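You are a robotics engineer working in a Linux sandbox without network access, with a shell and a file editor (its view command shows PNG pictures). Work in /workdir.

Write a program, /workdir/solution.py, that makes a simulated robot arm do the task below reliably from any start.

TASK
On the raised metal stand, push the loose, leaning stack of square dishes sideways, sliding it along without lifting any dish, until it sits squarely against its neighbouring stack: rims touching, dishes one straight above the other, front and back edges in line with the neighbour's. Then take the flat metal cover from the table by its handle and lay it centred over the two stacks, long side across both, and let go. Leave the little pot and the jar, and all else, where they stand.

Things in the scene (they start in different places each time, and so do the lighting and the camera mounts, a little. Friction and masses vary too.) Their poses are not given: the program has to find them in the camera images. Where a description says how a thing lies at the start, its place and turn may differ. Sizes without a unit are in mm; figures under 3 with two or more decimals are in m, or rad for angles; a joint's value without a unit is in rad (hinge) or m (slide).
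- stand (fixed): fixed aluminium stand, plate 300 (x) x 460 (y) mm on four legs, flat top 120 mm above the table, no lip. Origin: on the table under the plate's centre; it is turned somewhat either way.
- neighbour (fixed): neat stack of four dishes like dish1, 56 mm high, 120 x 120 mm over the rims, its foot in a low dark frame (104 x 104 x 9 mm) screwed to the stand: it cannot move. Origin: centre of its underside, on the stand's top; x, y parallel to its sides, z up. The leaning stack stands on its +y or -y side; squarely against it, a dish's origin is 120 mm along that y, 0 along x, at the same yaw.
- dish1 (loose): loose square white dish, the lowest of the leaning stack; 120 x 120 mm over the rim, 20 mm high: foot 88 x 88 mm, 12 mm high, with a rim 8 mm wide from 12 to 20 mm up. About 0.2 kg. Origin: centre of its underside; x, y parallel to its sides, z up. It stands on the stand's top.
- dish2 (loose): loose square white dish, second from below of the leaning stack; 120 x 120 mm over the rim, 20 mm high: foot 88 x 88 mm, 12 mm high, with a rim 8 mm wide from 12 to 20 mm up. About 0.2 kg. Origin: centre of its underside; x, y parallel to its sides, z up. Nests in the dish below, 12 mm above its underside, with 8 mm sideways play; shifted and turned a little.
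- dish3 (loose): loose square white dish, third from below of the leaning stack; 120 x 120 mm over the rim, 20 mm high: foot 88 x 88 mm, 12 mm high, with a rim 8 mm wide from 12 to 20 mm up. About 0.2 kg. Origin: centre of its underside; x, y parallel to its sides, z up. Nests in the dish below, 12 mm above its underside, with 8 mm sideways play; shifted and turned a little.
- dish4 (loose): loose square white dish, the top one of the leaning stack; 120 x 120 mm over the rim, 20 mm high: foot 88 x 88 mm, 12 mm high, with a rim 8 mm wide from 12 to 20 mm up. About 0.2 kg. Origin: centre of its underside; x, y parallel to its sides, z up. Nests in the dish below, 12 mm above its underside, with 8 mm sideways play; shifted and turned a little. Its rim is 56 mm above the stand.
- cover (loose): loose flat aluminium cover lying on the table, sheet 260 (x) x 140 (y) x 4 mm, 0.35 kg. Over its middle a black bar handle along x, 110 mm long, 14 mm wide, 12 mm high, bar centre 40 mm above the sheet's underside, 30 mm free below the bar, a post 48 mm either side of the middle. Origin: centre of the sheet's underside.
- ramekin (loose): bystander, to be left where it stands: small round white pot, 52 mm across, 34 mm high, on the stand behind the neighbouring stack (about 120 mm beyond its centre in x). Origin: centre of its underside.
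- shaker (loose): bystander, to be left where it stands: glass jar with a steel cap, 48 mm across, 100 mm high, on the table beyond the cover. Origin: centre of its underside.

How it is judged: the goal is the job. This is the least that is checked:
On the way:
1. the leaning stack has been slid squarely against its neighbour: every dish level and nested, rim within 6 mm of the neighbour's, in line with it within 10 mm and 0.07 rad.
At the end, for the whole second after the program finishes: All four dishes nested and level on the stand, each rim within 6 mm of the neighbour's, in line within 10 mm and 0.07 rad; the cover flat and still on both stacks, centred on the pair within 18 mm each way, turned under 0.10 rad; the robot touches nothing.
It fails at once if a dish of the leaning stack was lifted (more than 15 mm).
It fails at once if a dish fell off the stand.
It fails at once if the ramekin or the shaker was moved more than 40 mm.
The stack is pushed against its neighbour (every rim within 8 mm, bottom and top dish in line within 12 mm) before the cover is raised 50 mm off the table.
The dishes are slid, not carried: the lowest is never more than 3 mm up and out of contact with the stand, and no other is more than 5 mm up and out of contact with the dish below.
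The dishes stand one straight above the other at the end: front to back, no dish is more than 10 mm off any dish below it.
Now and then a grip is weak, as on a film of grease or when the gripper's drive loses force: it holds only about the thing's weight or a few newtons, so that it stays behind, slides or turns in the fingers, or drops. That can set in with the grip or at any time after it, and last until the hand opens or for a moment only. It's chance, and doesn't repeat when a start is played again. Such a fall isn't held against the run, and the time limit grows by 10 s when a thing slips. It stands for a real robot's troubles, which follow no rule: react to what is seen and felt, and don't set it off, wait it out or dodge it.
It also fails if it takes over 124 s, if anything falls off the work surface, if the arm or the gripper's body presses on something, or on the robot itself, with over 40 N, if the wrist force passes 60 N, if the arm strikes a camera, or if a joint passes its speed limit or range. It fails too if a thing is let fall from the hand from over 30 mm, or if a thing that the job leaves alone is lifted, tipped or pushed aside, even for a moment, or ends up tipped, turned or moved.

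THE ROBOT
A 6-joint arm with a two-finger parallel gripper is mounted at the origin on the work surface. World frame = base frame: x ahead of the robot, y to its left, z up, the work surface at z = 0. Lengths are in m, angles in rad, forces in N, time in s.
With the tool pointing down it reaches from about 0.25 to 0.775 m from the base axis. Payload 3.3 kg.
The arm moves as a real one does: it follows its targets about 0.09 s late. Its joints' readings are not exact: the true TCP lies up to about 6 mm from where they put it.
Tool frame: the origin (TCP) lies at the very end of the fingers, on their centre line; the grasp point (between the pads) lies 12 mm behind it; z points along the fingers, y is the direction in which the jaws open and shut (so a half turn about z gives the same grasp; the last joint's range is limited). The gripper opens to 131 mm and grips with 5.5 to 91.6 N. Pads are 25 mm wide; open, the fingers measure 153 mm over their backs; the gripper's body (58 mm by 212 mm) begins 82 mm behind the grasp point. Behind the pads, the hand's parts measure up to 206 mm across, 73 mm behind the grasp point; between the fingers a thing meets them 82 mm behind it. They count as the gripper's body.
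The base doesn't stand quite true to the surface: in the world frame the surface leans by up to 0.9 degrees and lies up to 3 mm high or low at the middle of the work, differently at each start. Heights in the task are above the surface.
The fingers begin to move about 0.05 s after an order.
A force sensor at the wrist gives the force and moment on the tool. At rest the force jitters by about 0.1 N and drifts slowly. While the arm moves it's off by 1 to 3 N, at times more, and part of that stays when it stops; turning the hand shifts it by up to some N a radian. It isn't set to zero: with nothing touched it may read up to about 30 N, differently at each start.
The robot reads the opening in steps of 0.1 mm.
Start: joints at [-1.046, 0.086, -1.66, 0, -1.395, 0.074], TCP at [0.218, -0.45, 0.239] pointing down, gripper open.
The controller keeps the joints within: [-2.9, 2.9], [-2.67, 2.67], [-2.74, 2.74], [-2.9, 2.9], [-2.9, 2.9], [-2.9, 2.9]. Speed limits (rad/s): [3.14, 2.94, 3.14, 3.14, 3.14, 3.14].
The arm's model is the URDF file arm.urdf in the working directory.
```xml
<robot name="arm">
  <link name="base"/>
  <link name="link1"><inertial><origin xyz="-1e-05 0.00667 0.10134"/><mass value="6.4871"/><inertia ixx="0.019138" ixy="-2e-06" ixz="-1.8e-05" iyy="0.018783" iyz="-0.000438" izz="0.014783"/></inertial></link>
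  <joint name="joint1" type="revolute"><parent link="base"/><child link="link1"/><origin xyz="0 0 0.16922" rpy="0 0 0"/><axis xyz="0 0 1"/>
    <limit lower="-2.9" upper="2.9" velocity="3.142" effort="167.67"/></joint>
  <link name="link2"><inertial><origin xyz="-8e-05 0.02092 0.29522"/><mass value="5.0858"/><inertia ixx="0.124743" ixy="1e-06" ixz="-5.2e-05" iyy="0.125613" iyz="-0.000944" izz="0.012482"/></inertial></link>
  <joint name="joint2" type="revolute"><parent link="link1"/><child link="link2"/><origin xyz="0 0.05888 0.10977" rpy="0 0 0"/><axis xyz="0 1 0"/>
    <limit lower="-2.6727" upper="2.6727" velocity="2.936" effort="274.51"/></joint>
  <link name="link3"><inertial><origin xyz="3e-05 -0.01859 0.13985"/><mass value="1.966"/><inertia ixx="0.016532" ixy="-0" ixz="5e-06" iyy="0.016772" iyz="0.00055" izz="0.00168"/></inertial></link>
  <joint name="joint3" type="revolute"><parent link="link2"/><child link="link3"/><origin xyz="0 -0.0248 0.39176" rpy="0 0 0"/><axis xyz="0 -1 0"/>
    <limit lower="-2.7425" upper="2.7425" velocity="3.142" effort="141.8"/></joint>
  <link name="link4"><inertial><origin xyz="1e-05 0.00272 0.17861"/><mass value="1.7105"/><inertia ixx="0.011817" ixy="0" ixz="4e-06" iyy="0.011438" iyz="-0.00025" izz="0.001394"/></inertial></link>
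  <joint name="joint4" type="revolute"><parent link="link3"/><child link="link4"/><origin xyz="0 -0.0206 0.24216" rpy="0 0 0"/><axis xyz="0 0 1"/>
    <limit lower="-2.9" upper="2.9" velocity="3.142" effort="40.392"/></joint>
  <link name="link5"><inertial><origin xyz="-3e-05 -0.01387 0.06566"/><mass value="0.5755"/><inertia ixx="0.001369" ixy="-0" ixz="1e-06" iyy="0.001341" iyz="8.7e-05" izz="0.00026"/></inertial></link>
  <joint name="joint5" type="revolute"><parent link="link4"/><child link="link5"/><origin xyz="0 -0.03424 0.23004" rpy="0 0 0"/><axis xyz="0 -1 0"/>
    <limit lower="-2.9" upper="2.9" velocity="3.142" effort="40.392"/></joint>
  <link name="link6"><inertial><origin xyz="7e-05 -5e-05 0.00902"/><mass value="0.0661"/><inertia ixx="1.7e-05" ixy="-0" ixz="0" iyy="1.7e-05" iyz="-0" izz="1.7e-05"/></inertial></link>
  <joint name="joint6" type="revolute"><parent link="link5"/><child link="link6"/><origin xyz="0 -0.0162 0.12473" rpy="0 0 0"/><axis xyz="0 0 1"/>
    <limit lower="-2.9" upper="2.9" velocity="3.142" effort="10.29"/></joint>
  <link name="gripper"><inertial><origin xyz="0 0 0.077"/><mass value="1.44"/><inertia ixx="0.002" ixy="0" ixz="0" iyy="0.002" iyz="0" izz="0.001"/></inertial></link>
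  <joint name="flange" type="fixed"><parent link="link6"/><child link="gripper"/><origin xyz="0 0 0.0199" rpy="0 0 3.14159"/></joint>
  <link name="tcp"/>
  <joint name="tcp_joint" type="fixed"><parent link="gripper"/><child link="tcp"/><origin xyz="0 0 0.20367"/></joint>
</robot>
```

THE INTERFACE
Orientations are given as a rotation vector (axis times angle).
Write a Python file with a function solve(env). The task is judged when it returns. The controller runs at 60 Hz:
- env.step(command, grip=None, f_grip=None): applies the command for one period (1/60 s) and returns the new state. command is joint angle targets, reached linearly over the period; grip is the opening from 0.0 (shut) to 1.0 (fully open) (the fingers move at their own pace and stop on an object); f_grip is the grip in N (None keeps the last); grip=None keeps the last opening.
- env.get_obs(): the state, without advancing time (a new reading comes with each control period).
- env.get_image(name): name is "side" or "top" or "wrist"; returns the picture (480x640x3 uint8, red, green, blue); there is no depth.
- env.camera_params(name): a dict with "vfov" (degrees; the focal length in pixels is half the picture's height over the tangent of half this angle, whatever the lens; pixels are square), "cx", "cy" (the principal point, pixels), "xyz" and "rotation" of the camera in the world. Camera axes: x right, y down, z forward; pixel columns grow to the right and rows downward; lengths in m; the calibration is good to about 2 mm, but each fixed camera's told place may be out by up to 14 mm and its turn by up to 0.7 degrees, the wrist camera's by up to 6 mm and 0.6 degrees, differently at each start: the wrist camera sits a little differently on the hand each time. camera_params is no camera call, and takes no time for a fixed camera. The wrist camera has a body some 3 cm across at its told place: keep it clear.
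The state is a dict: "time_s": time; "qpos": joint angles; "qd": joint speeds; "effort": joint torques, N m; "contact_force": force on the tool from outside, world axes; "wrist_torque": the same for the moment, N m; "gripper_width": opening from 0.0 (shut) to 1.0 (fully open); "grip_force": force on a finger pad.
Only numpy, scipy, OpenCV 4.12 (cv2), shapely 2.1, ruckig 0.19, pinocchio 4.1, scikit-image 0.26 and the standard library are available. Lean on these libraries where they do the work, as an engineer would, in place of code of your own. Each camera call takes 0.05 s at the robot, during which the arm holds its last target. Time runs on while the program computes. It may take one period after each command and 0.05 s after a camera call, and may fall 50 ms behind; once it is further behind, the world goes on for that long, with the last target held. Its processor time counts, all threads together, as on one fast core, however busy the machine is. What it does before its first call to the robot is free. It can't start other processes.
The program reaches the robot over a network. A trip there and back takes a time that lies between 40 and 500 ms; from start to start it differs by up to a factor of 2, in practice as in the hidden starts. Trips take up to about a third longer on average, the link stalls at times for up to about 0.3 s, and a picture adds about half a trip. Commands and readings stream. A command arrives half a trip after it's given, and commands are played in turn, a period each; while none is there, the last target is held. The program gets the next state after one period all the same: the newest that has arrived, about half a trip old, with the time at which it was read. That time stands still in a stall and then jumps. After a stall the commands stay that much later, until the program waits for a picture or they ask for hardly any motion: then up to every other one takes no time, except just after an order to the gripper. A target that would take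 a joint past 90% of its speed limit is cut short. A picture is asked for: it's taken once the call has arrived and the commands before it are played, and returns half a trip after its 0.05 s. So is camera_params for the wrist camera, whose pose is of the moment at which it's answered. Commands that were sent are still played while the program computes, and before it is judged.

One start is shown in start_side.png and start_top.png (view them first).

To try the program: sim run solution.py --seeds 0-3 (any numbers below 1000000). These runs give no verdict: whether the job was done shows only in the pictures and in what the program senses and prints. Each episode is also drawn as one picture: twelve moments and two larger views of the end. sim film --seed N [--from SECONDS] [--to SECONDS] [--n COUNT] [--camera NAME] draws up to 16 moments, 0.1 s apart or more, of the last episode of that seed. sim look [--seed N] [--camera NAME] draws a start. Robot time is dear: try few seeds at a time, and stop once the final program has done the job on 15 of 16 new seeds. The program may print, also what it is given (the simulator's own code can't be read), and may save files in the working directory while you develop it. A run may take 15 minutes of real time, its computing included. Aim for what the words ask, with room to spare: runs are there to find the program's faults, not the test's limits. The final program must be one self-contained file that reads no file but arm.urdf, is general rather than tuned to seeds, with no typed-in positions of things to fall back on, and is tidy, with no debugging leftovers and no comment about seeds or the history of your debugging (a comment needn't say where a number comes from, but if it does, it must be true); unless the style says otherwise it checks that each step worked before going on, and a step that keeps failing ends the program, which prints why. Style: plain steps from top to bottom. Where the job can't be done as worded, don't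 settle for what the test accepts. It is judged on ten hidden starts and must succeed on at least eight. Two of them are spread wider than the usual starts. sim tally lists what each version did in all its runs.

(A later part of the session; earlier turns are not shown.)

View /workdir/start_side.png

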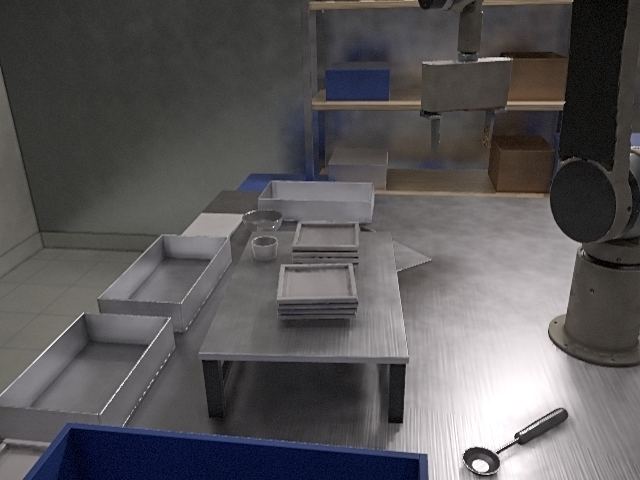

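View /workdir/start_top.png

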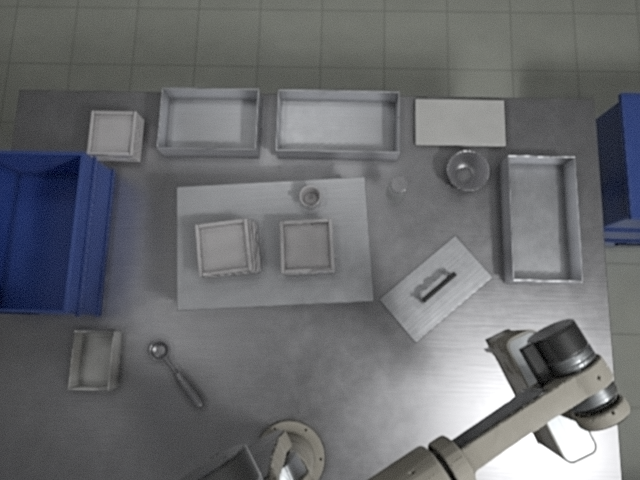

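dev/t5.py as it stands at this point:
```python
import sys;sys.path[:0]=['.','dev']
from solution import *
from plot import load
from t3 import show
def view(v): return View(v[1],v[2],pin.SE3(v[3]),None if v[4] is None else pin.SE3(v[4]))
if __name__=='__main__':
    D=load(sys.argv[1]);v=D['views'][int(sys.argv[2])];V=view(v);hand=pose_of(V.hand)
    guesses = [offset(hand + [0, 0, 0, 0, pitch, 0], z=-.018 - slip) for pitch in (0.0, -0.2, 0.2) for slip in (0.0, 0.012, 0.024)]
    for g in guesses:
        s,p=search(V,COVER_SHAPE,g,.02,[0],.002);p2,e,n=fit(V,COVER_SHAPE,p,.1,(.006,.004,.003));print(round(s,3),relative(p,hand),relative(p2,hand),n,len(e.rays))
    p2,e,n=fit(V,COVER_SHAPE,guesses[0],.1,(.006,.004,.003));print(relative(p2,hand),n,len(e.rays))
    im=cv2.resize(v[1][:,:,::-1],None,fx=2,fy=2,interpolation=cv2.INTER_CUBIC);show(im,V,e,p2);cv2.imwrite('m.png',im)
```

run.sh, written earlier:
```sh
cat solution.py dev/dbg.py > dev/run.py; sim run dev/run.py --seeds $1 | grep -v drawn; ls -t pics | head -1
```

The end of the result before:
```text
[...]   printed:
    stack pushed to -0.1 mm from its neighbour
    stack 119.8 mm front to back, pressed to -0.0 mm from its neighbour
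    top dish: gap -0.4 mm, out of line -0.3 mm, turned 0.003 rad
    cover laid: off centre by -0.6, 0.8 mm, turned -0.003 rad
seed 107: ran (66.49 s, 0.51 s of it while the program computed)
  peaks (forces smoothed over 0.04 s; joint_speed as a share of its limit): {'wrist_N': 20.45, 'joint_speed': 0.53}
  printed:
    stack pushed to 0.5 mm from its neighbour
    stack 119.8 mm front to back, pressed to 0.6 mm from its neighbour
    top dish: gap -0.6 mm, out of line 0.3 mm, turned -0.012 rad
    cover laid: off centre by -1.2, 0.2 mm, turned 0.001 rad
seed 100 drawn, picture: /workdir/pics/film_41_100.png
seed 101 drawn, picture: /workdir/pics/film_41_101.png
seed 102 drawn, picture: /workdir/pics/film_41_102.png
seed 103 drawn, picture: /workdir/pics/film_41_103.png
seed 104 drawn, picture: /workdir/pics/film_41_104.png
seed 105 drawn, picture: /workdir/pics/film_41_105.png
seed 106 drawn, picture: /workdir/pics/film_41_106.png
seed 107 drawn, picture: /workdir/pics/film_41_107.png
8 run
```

```bash
cd /workdir; sim film --seed 100 --from 48 --to 113 --n 16 --camera wrist; sim film --seed 100 --from 52 --to 82 --n 16
```

View /workdir/pics/film_41_100.png

```text
picture: /workdir/pics/part_2_100.png
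picture: /workdir/pics/part_3_100.png
```

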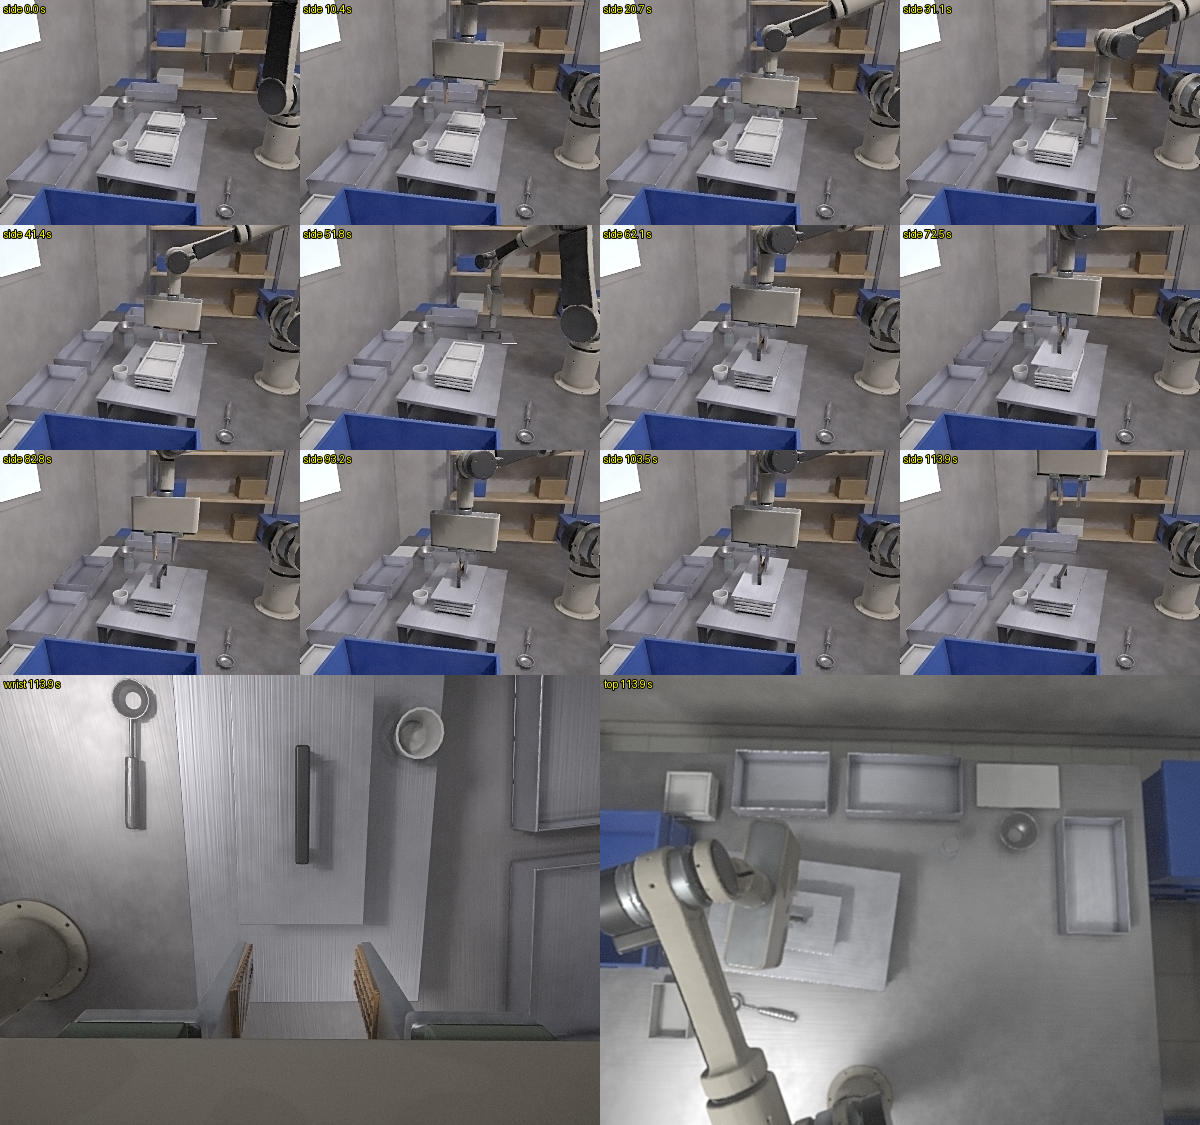

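View /workdir/pics/part_2_100.png

```bash
cd /workdir; sh run.sh 100
```

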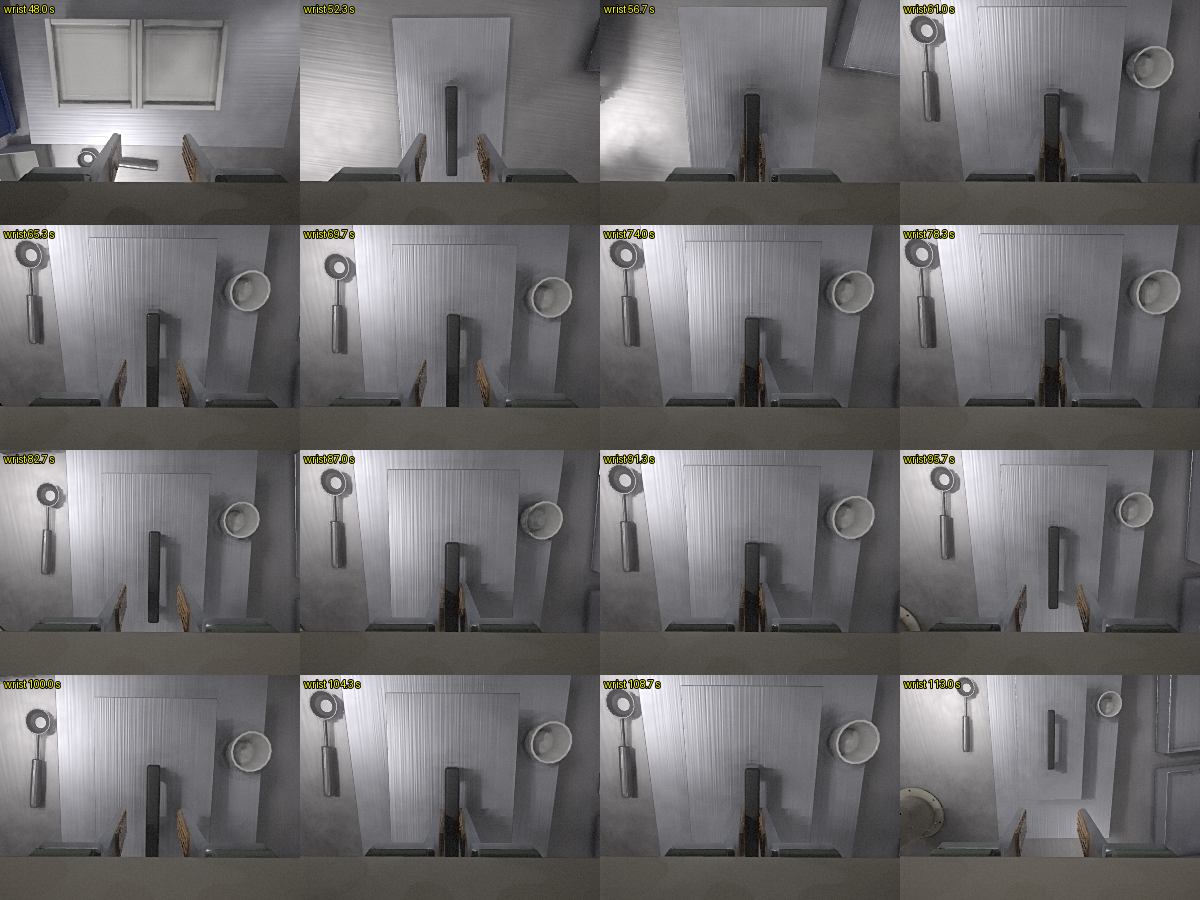

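```text
seed 100: stopped at 144.01 s: out of time (144.01 s, 0.56 s of it while the program computed)
  peaks (forces smoothed over 0.04 s; joint_speed as a share of its limit): {'wrist_N': 30.32, 'joint_speed': 0.53}
  printed:
    key 0.35050
       [10.0] measure_stacks [[0.4601, 0.2398, 0.1181, -0.1201, 0.0, 0.0], [0.4485, 0.0671, 0.1189, -0.0939, 0.0, 0.0]]
       [16.9] touch_stand 0.0017
    stack pushed to -0.8 mm from its neighbour
       [22.9] push_along [0.4601, 0.2398, 0.1198, -0.1201, 0.0, 0.0]
       [39.0] straighten 0.1198
    stack 119.8 mm front to back, pressed to -0.8 mm from its neighbour
    top dish: gap -0.5 mm, out of line 0.3 mm, turned 0.002 rad
       [51.4] look_for_cover [0.3447, -0.3832, 0.0024, 0.1358, 0.005, 0.0095]
       [55.8] grip_handle 0.022
       [65.0] lay_down 1.0
       [67.7] look_for_cover [0.4522, 0.1854, 0.1811, 1.458, -0.1292, 0.0254]
       [72.2] grip_handle 0.022
    the cover has shifted in the hand: easing the grip to let it settle flat
       [79.6] lay_down 1.0
       [82.3] look_for_cover [0.4523, 0.1841, 0.1816, 1.4604, -0.1267, 0.0254]
       [86.7] grip_handle 0.022
    the cover has shifted in the hand: easing the grip to let it settle flat
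       [94.8] lay_down 1.0
       [97.5] look_for_cover [0.4525, 0.1854, 0.1816, 1.4615, -0.1335, 0.0248]
       [102.2] grip_handle 0.022
       [104.6] lay_down 1.0
       [107.5] look_for_cover [0.4313, 0.1796, 0.1943, 1.4425, 0.0487, -0.0321]
       [111.9] grip_handle 0.022
    the cover has shifted in the hand: easing the grip to let it settle flat
       [116.0] lay_down 1.0
       [118.8] look_for_cover [0.4522, 0.1841, 0.1821, 1.4524, -0.0945, 0.0283]
       [123.3] grip_handle 0.022
    the cover has shifted in the hand: easing the grip to let it settle flat
       [130.9] lay_down 1.0
       [133.6] look_for_cover [0.4524, 0.1853, 0.1815, 1.461, -0.1287, 0.025]
       [138.0] grip_handle 0.022
    the cover has shifted in the hand: easing the grip to let it settle flat
1 run
film_42_100.png
```

```bash
cd /workdir; ls -lt data | head -3; cat > dev/t7.py <<'E'
from t5 import *
import glob
T=[]
for f in sorted(glob.glob('data/r_*.pkl')):
    k=f[7:-4]
    if k[0]=='d':continue
    D=load(k)
    for vi,v in enumerate(D['views']):
        if vi<5 or v[4] is None:continue
        V=view(v);h=pose_of(V.hand);zz=h[2]+.184-.43
        if not(abs(zz)<.02 or abs(zz-.177)<.02):continue
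        g=at_height(offset(level(h),x=.068),zz);o=[]
        s,p0=search(V,COVER_SHAPE,g,.05,np.arange(-.12,.13,.04),.002)
        for t in(.001,.1):
            p,e,n=fit(V,COVER_SHAPE,p0,t,(.006,.004,.003));o+=[np.round(relative(p,g),3),n,len(e.rays),'|']
            if k=='0.35050' and t==.001:
                im=v[1][:,:,::-1].copy();show(im,V,e,p,1);T.append(im[:340,120:520])
        print(k,vi,round(s,2),*o)
if T:T+=[T[0]*0]*(-len(T)%4);cv2.imwrite('m.png',np.vstack([np.hstack(T[i:i+4]) for i in range(0,len(T),4)]))
E
python3 dev/t7.py; sim film --seed 100 --from 101.5 --to 117 --n 16
```

```text
total 163132
-rw-r--r-- 1 agent agent 11923502 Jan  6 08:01 r_0.35050.pkl
-rw-r--r-- 1 agent agent  6829103 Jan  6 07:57 r_0.32143.pkl
0.32143 5 0.6 [-0.005  0.008  0.005 -0.009 -0.     0.   ] 32 32 | [-0.004  0.008  0.005 -0.009 -0.028  0.014] 32 32 |
0.32143 6 0.55 [ 0.004  0.     0.003 -0.008  0.     0.   ] 38 38 | [ 0.004  0.001  0.003 -0.008  0.005  0.013] 39 39 |
0.32827 5 0.56 [-0.008 -0.004 -0.006  0.013 -0.     0.   ] 33 33 | [-0.008 -0.004 -0.006  0.013 -0.013  0.011] 37 37 |
0.32827 7 0.58 [ 0.005 -0.003 -0.005 -0.025  0.     0.   ] 39 39 | [ 0.005 -0.003 -0.007 -0.025  0.027  0.003] 39 39 |
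0.32827 8 0.51 [-0.004  0.    -0.001 -0.005  0.     0.   ] 38 38 | [-0.004  0.    -0.001 -0.006  0.005  0.004] 38 38 |
0.32937 5 0.61 [-0.002 -0.002 -0.    -0.004  0.    -0.   ] 32 32 | [-0.002 -0.002 -0.    -0.004  0.003 -0.005] 32 32 |
0.32937 7 0.55 [ 0.002  0.002  0.003 -0.018  0.    -0.   ] 32 32 | [ 0.001  0.001  0.003 -0.017  0.023 -0.011] 32 32 |
0.32937 10 0.58 [ 0.    -0.001 -0.002 -0.012  0.    -0.   ] 32 32 | [ 0.    -0.001 -0.002 -0.012  0.001 -0.005] 32 32 |
0.33075 5 0.59 [-0.002 -0.002  0.007 -0.005  0.     0.   ] 32 32 | [-0.002 -0.002  0.008 -0.005  0.003  0.02 ] 30 32 |
0.33075 8 0.53 [ 0.003 -0.004  0.007  0.015  0.     0.   ] 35 35 | [ 0.003 -0.004  0.006  0.016  0.019  0.012] 32 32 |
0.33075 9 0.55 [0.005 0.001 0.003 0.005 0.    0.   ] 39 39 | [0.004 0.001 0.002 0.005 0.006 0.005] 38 38 |
0.33428 5 0.63 [-0.006  0.005  0.001 -0.001 -0.     0.   ] 31 31 | [-0.006  0.005  0.001 -0.001 -0.011  0.031] 27 32 |
0.33428 6 0.56 [-0.004  0.     0.001 -0.001  0.     0.   ] 32 32 | [-0.004  0.     0.001 -0.001  0.005  0.017] 32 32 |
0.33520 5 0.56 [-0.    -0.021  0.003 -0.035  0.     0.   ] 32 32 | [-0.001 -0.021  0.003 -0.035  0.018  0.01 ] 32 32 |
0.33520 8 0.66 [-0.015 -0.009  0.002  0.024 -0.     0.   ] 37 37 | [-0.015 -0.008  0.002  0.025  0.001  0.02 ] 38 38 |
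0.33520 9 0.54 [ 0.002  0.002 -0.001 -0.002 -0.     0.   ] 39 39 | [ 0.002  0.002 -0.    -0.002 -0.003  0.02 ] 39 39 |
0.34802 5 0.5 [ 0.014 -0.002  0.011  0.003  0.    -0.   ] 37 37 | [ 0.014 -0.002  0.01   0.003  0.014 -0.004] 37 37 |
0.34802 6 0.51 [-0.    -0.001  0.011  0.001  0.    -0.   ] 39 39 | [-0.001 -0.001  0.009  0.     0.021 -0.003] 32 32 |
0.34802 7 0.54 [ 0.003  0.     0.005 -0.001 -0.    -0.   ] 39 39 | [ 0.003 -0.     0.007 -0.002 -0.013 -0.009] 39 39 |
0.35050 5 0.55 [ 0.004  0.018  0.004 -0.024  0.     0.   ] 35 35 | [ 0.004  0.018  0.004 -0.024  0.005  0.009] 33 33 |
0.35050 6 0.53 [ 0.002  0.     0.    -0.012 -0.     0.   ] 31 32 | [ 0.008  0.001  0.006  0.007 -0.129  0.025] 31 32 |
0.35050 7 0.53 [ 0.002  0.     0.001 -0.009 -0.     0.   ] 31 32 | [ 0.007  0.001  0.007  0.01  -0.127  0.025] 31 32 |
0.35050 8 0.53 [ 0.002  0.     0.001 -0.009 -0.     0.   ] 31 32 | [ 0.008  0.001  0.007  0.01  -0.133  0.025] 32 32 |
0.35050 9 0.52 [ 0.001  0.025  0.003 -0.019 -0.     0.   ] 32 32 | [ 0.004  0.024  0.007 -0.035 -0.087  0.003] 30 32 |
0.35050 10 0.53 [ 0.002  0.     0.002 -0.014  0.     0.   ] 32 32 | [ 0.006  0.001  0.007  0.001 -0.094  0.028] 31 32 |
0.35050 11 0.53 [ 0.003  0.     0.001 -0.009 -0.     0.   ] 31 32 | [ 0.008  0.001  0.007  0.01  -0.129  0.025] 31 32 |
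s0 5 0.6 [-0.002 -0.002  0.007 -0.005  0.     0.   ] 32 32 | [-0.002 -0.001  0.008 -0.005  0.003  0.02 ] 32 32 |
s0 6 0.21 [-0.01   0.049  0.     0.033  0.    -0.   ] 12 16 | [-0.009  0.049 -0.003  0.033  0.026  0.001] 13 18 |
s0 7 0.58 [0.005 0.002 0.003 0.002 0.    0.   ] 39 39 | [0.005 0.002 0.003 0.002 0.004 0.01 ] 39 39 |
s1 5 0.54 [-0.    -0.021  0.003 -0.036  0.     0.   ] 32 32 | [-0.001 -0.021  0.003 -0.037  0.023  0.009] 32 32 |
s1 6 0.53 [0.004 0.002 0.    0.002 0.    0.   ] 39 39 | [ 0.004  0.002 -0.     0.001 -0.     0.02 ] 39 39 |
s5 5 0.57 [-0.008 -0.004 -0.006  0.014 -0.     0.   ] 34 34 | [-0.007 -0.004 -0.006  0.014 -0.015  0.01 ] 38 38 |
s5 6 0.56 [-0.002  0.    -0.001 -0.002  0.     0.   ] 39 39 | [-0.002  0.    -0.001 -0.002  0.001  0.   ] 39 39 |
picture: /workdir/pics/part_4_100.png
```

View /workdir/m.png

View /workdir/pics/part_4_100.png

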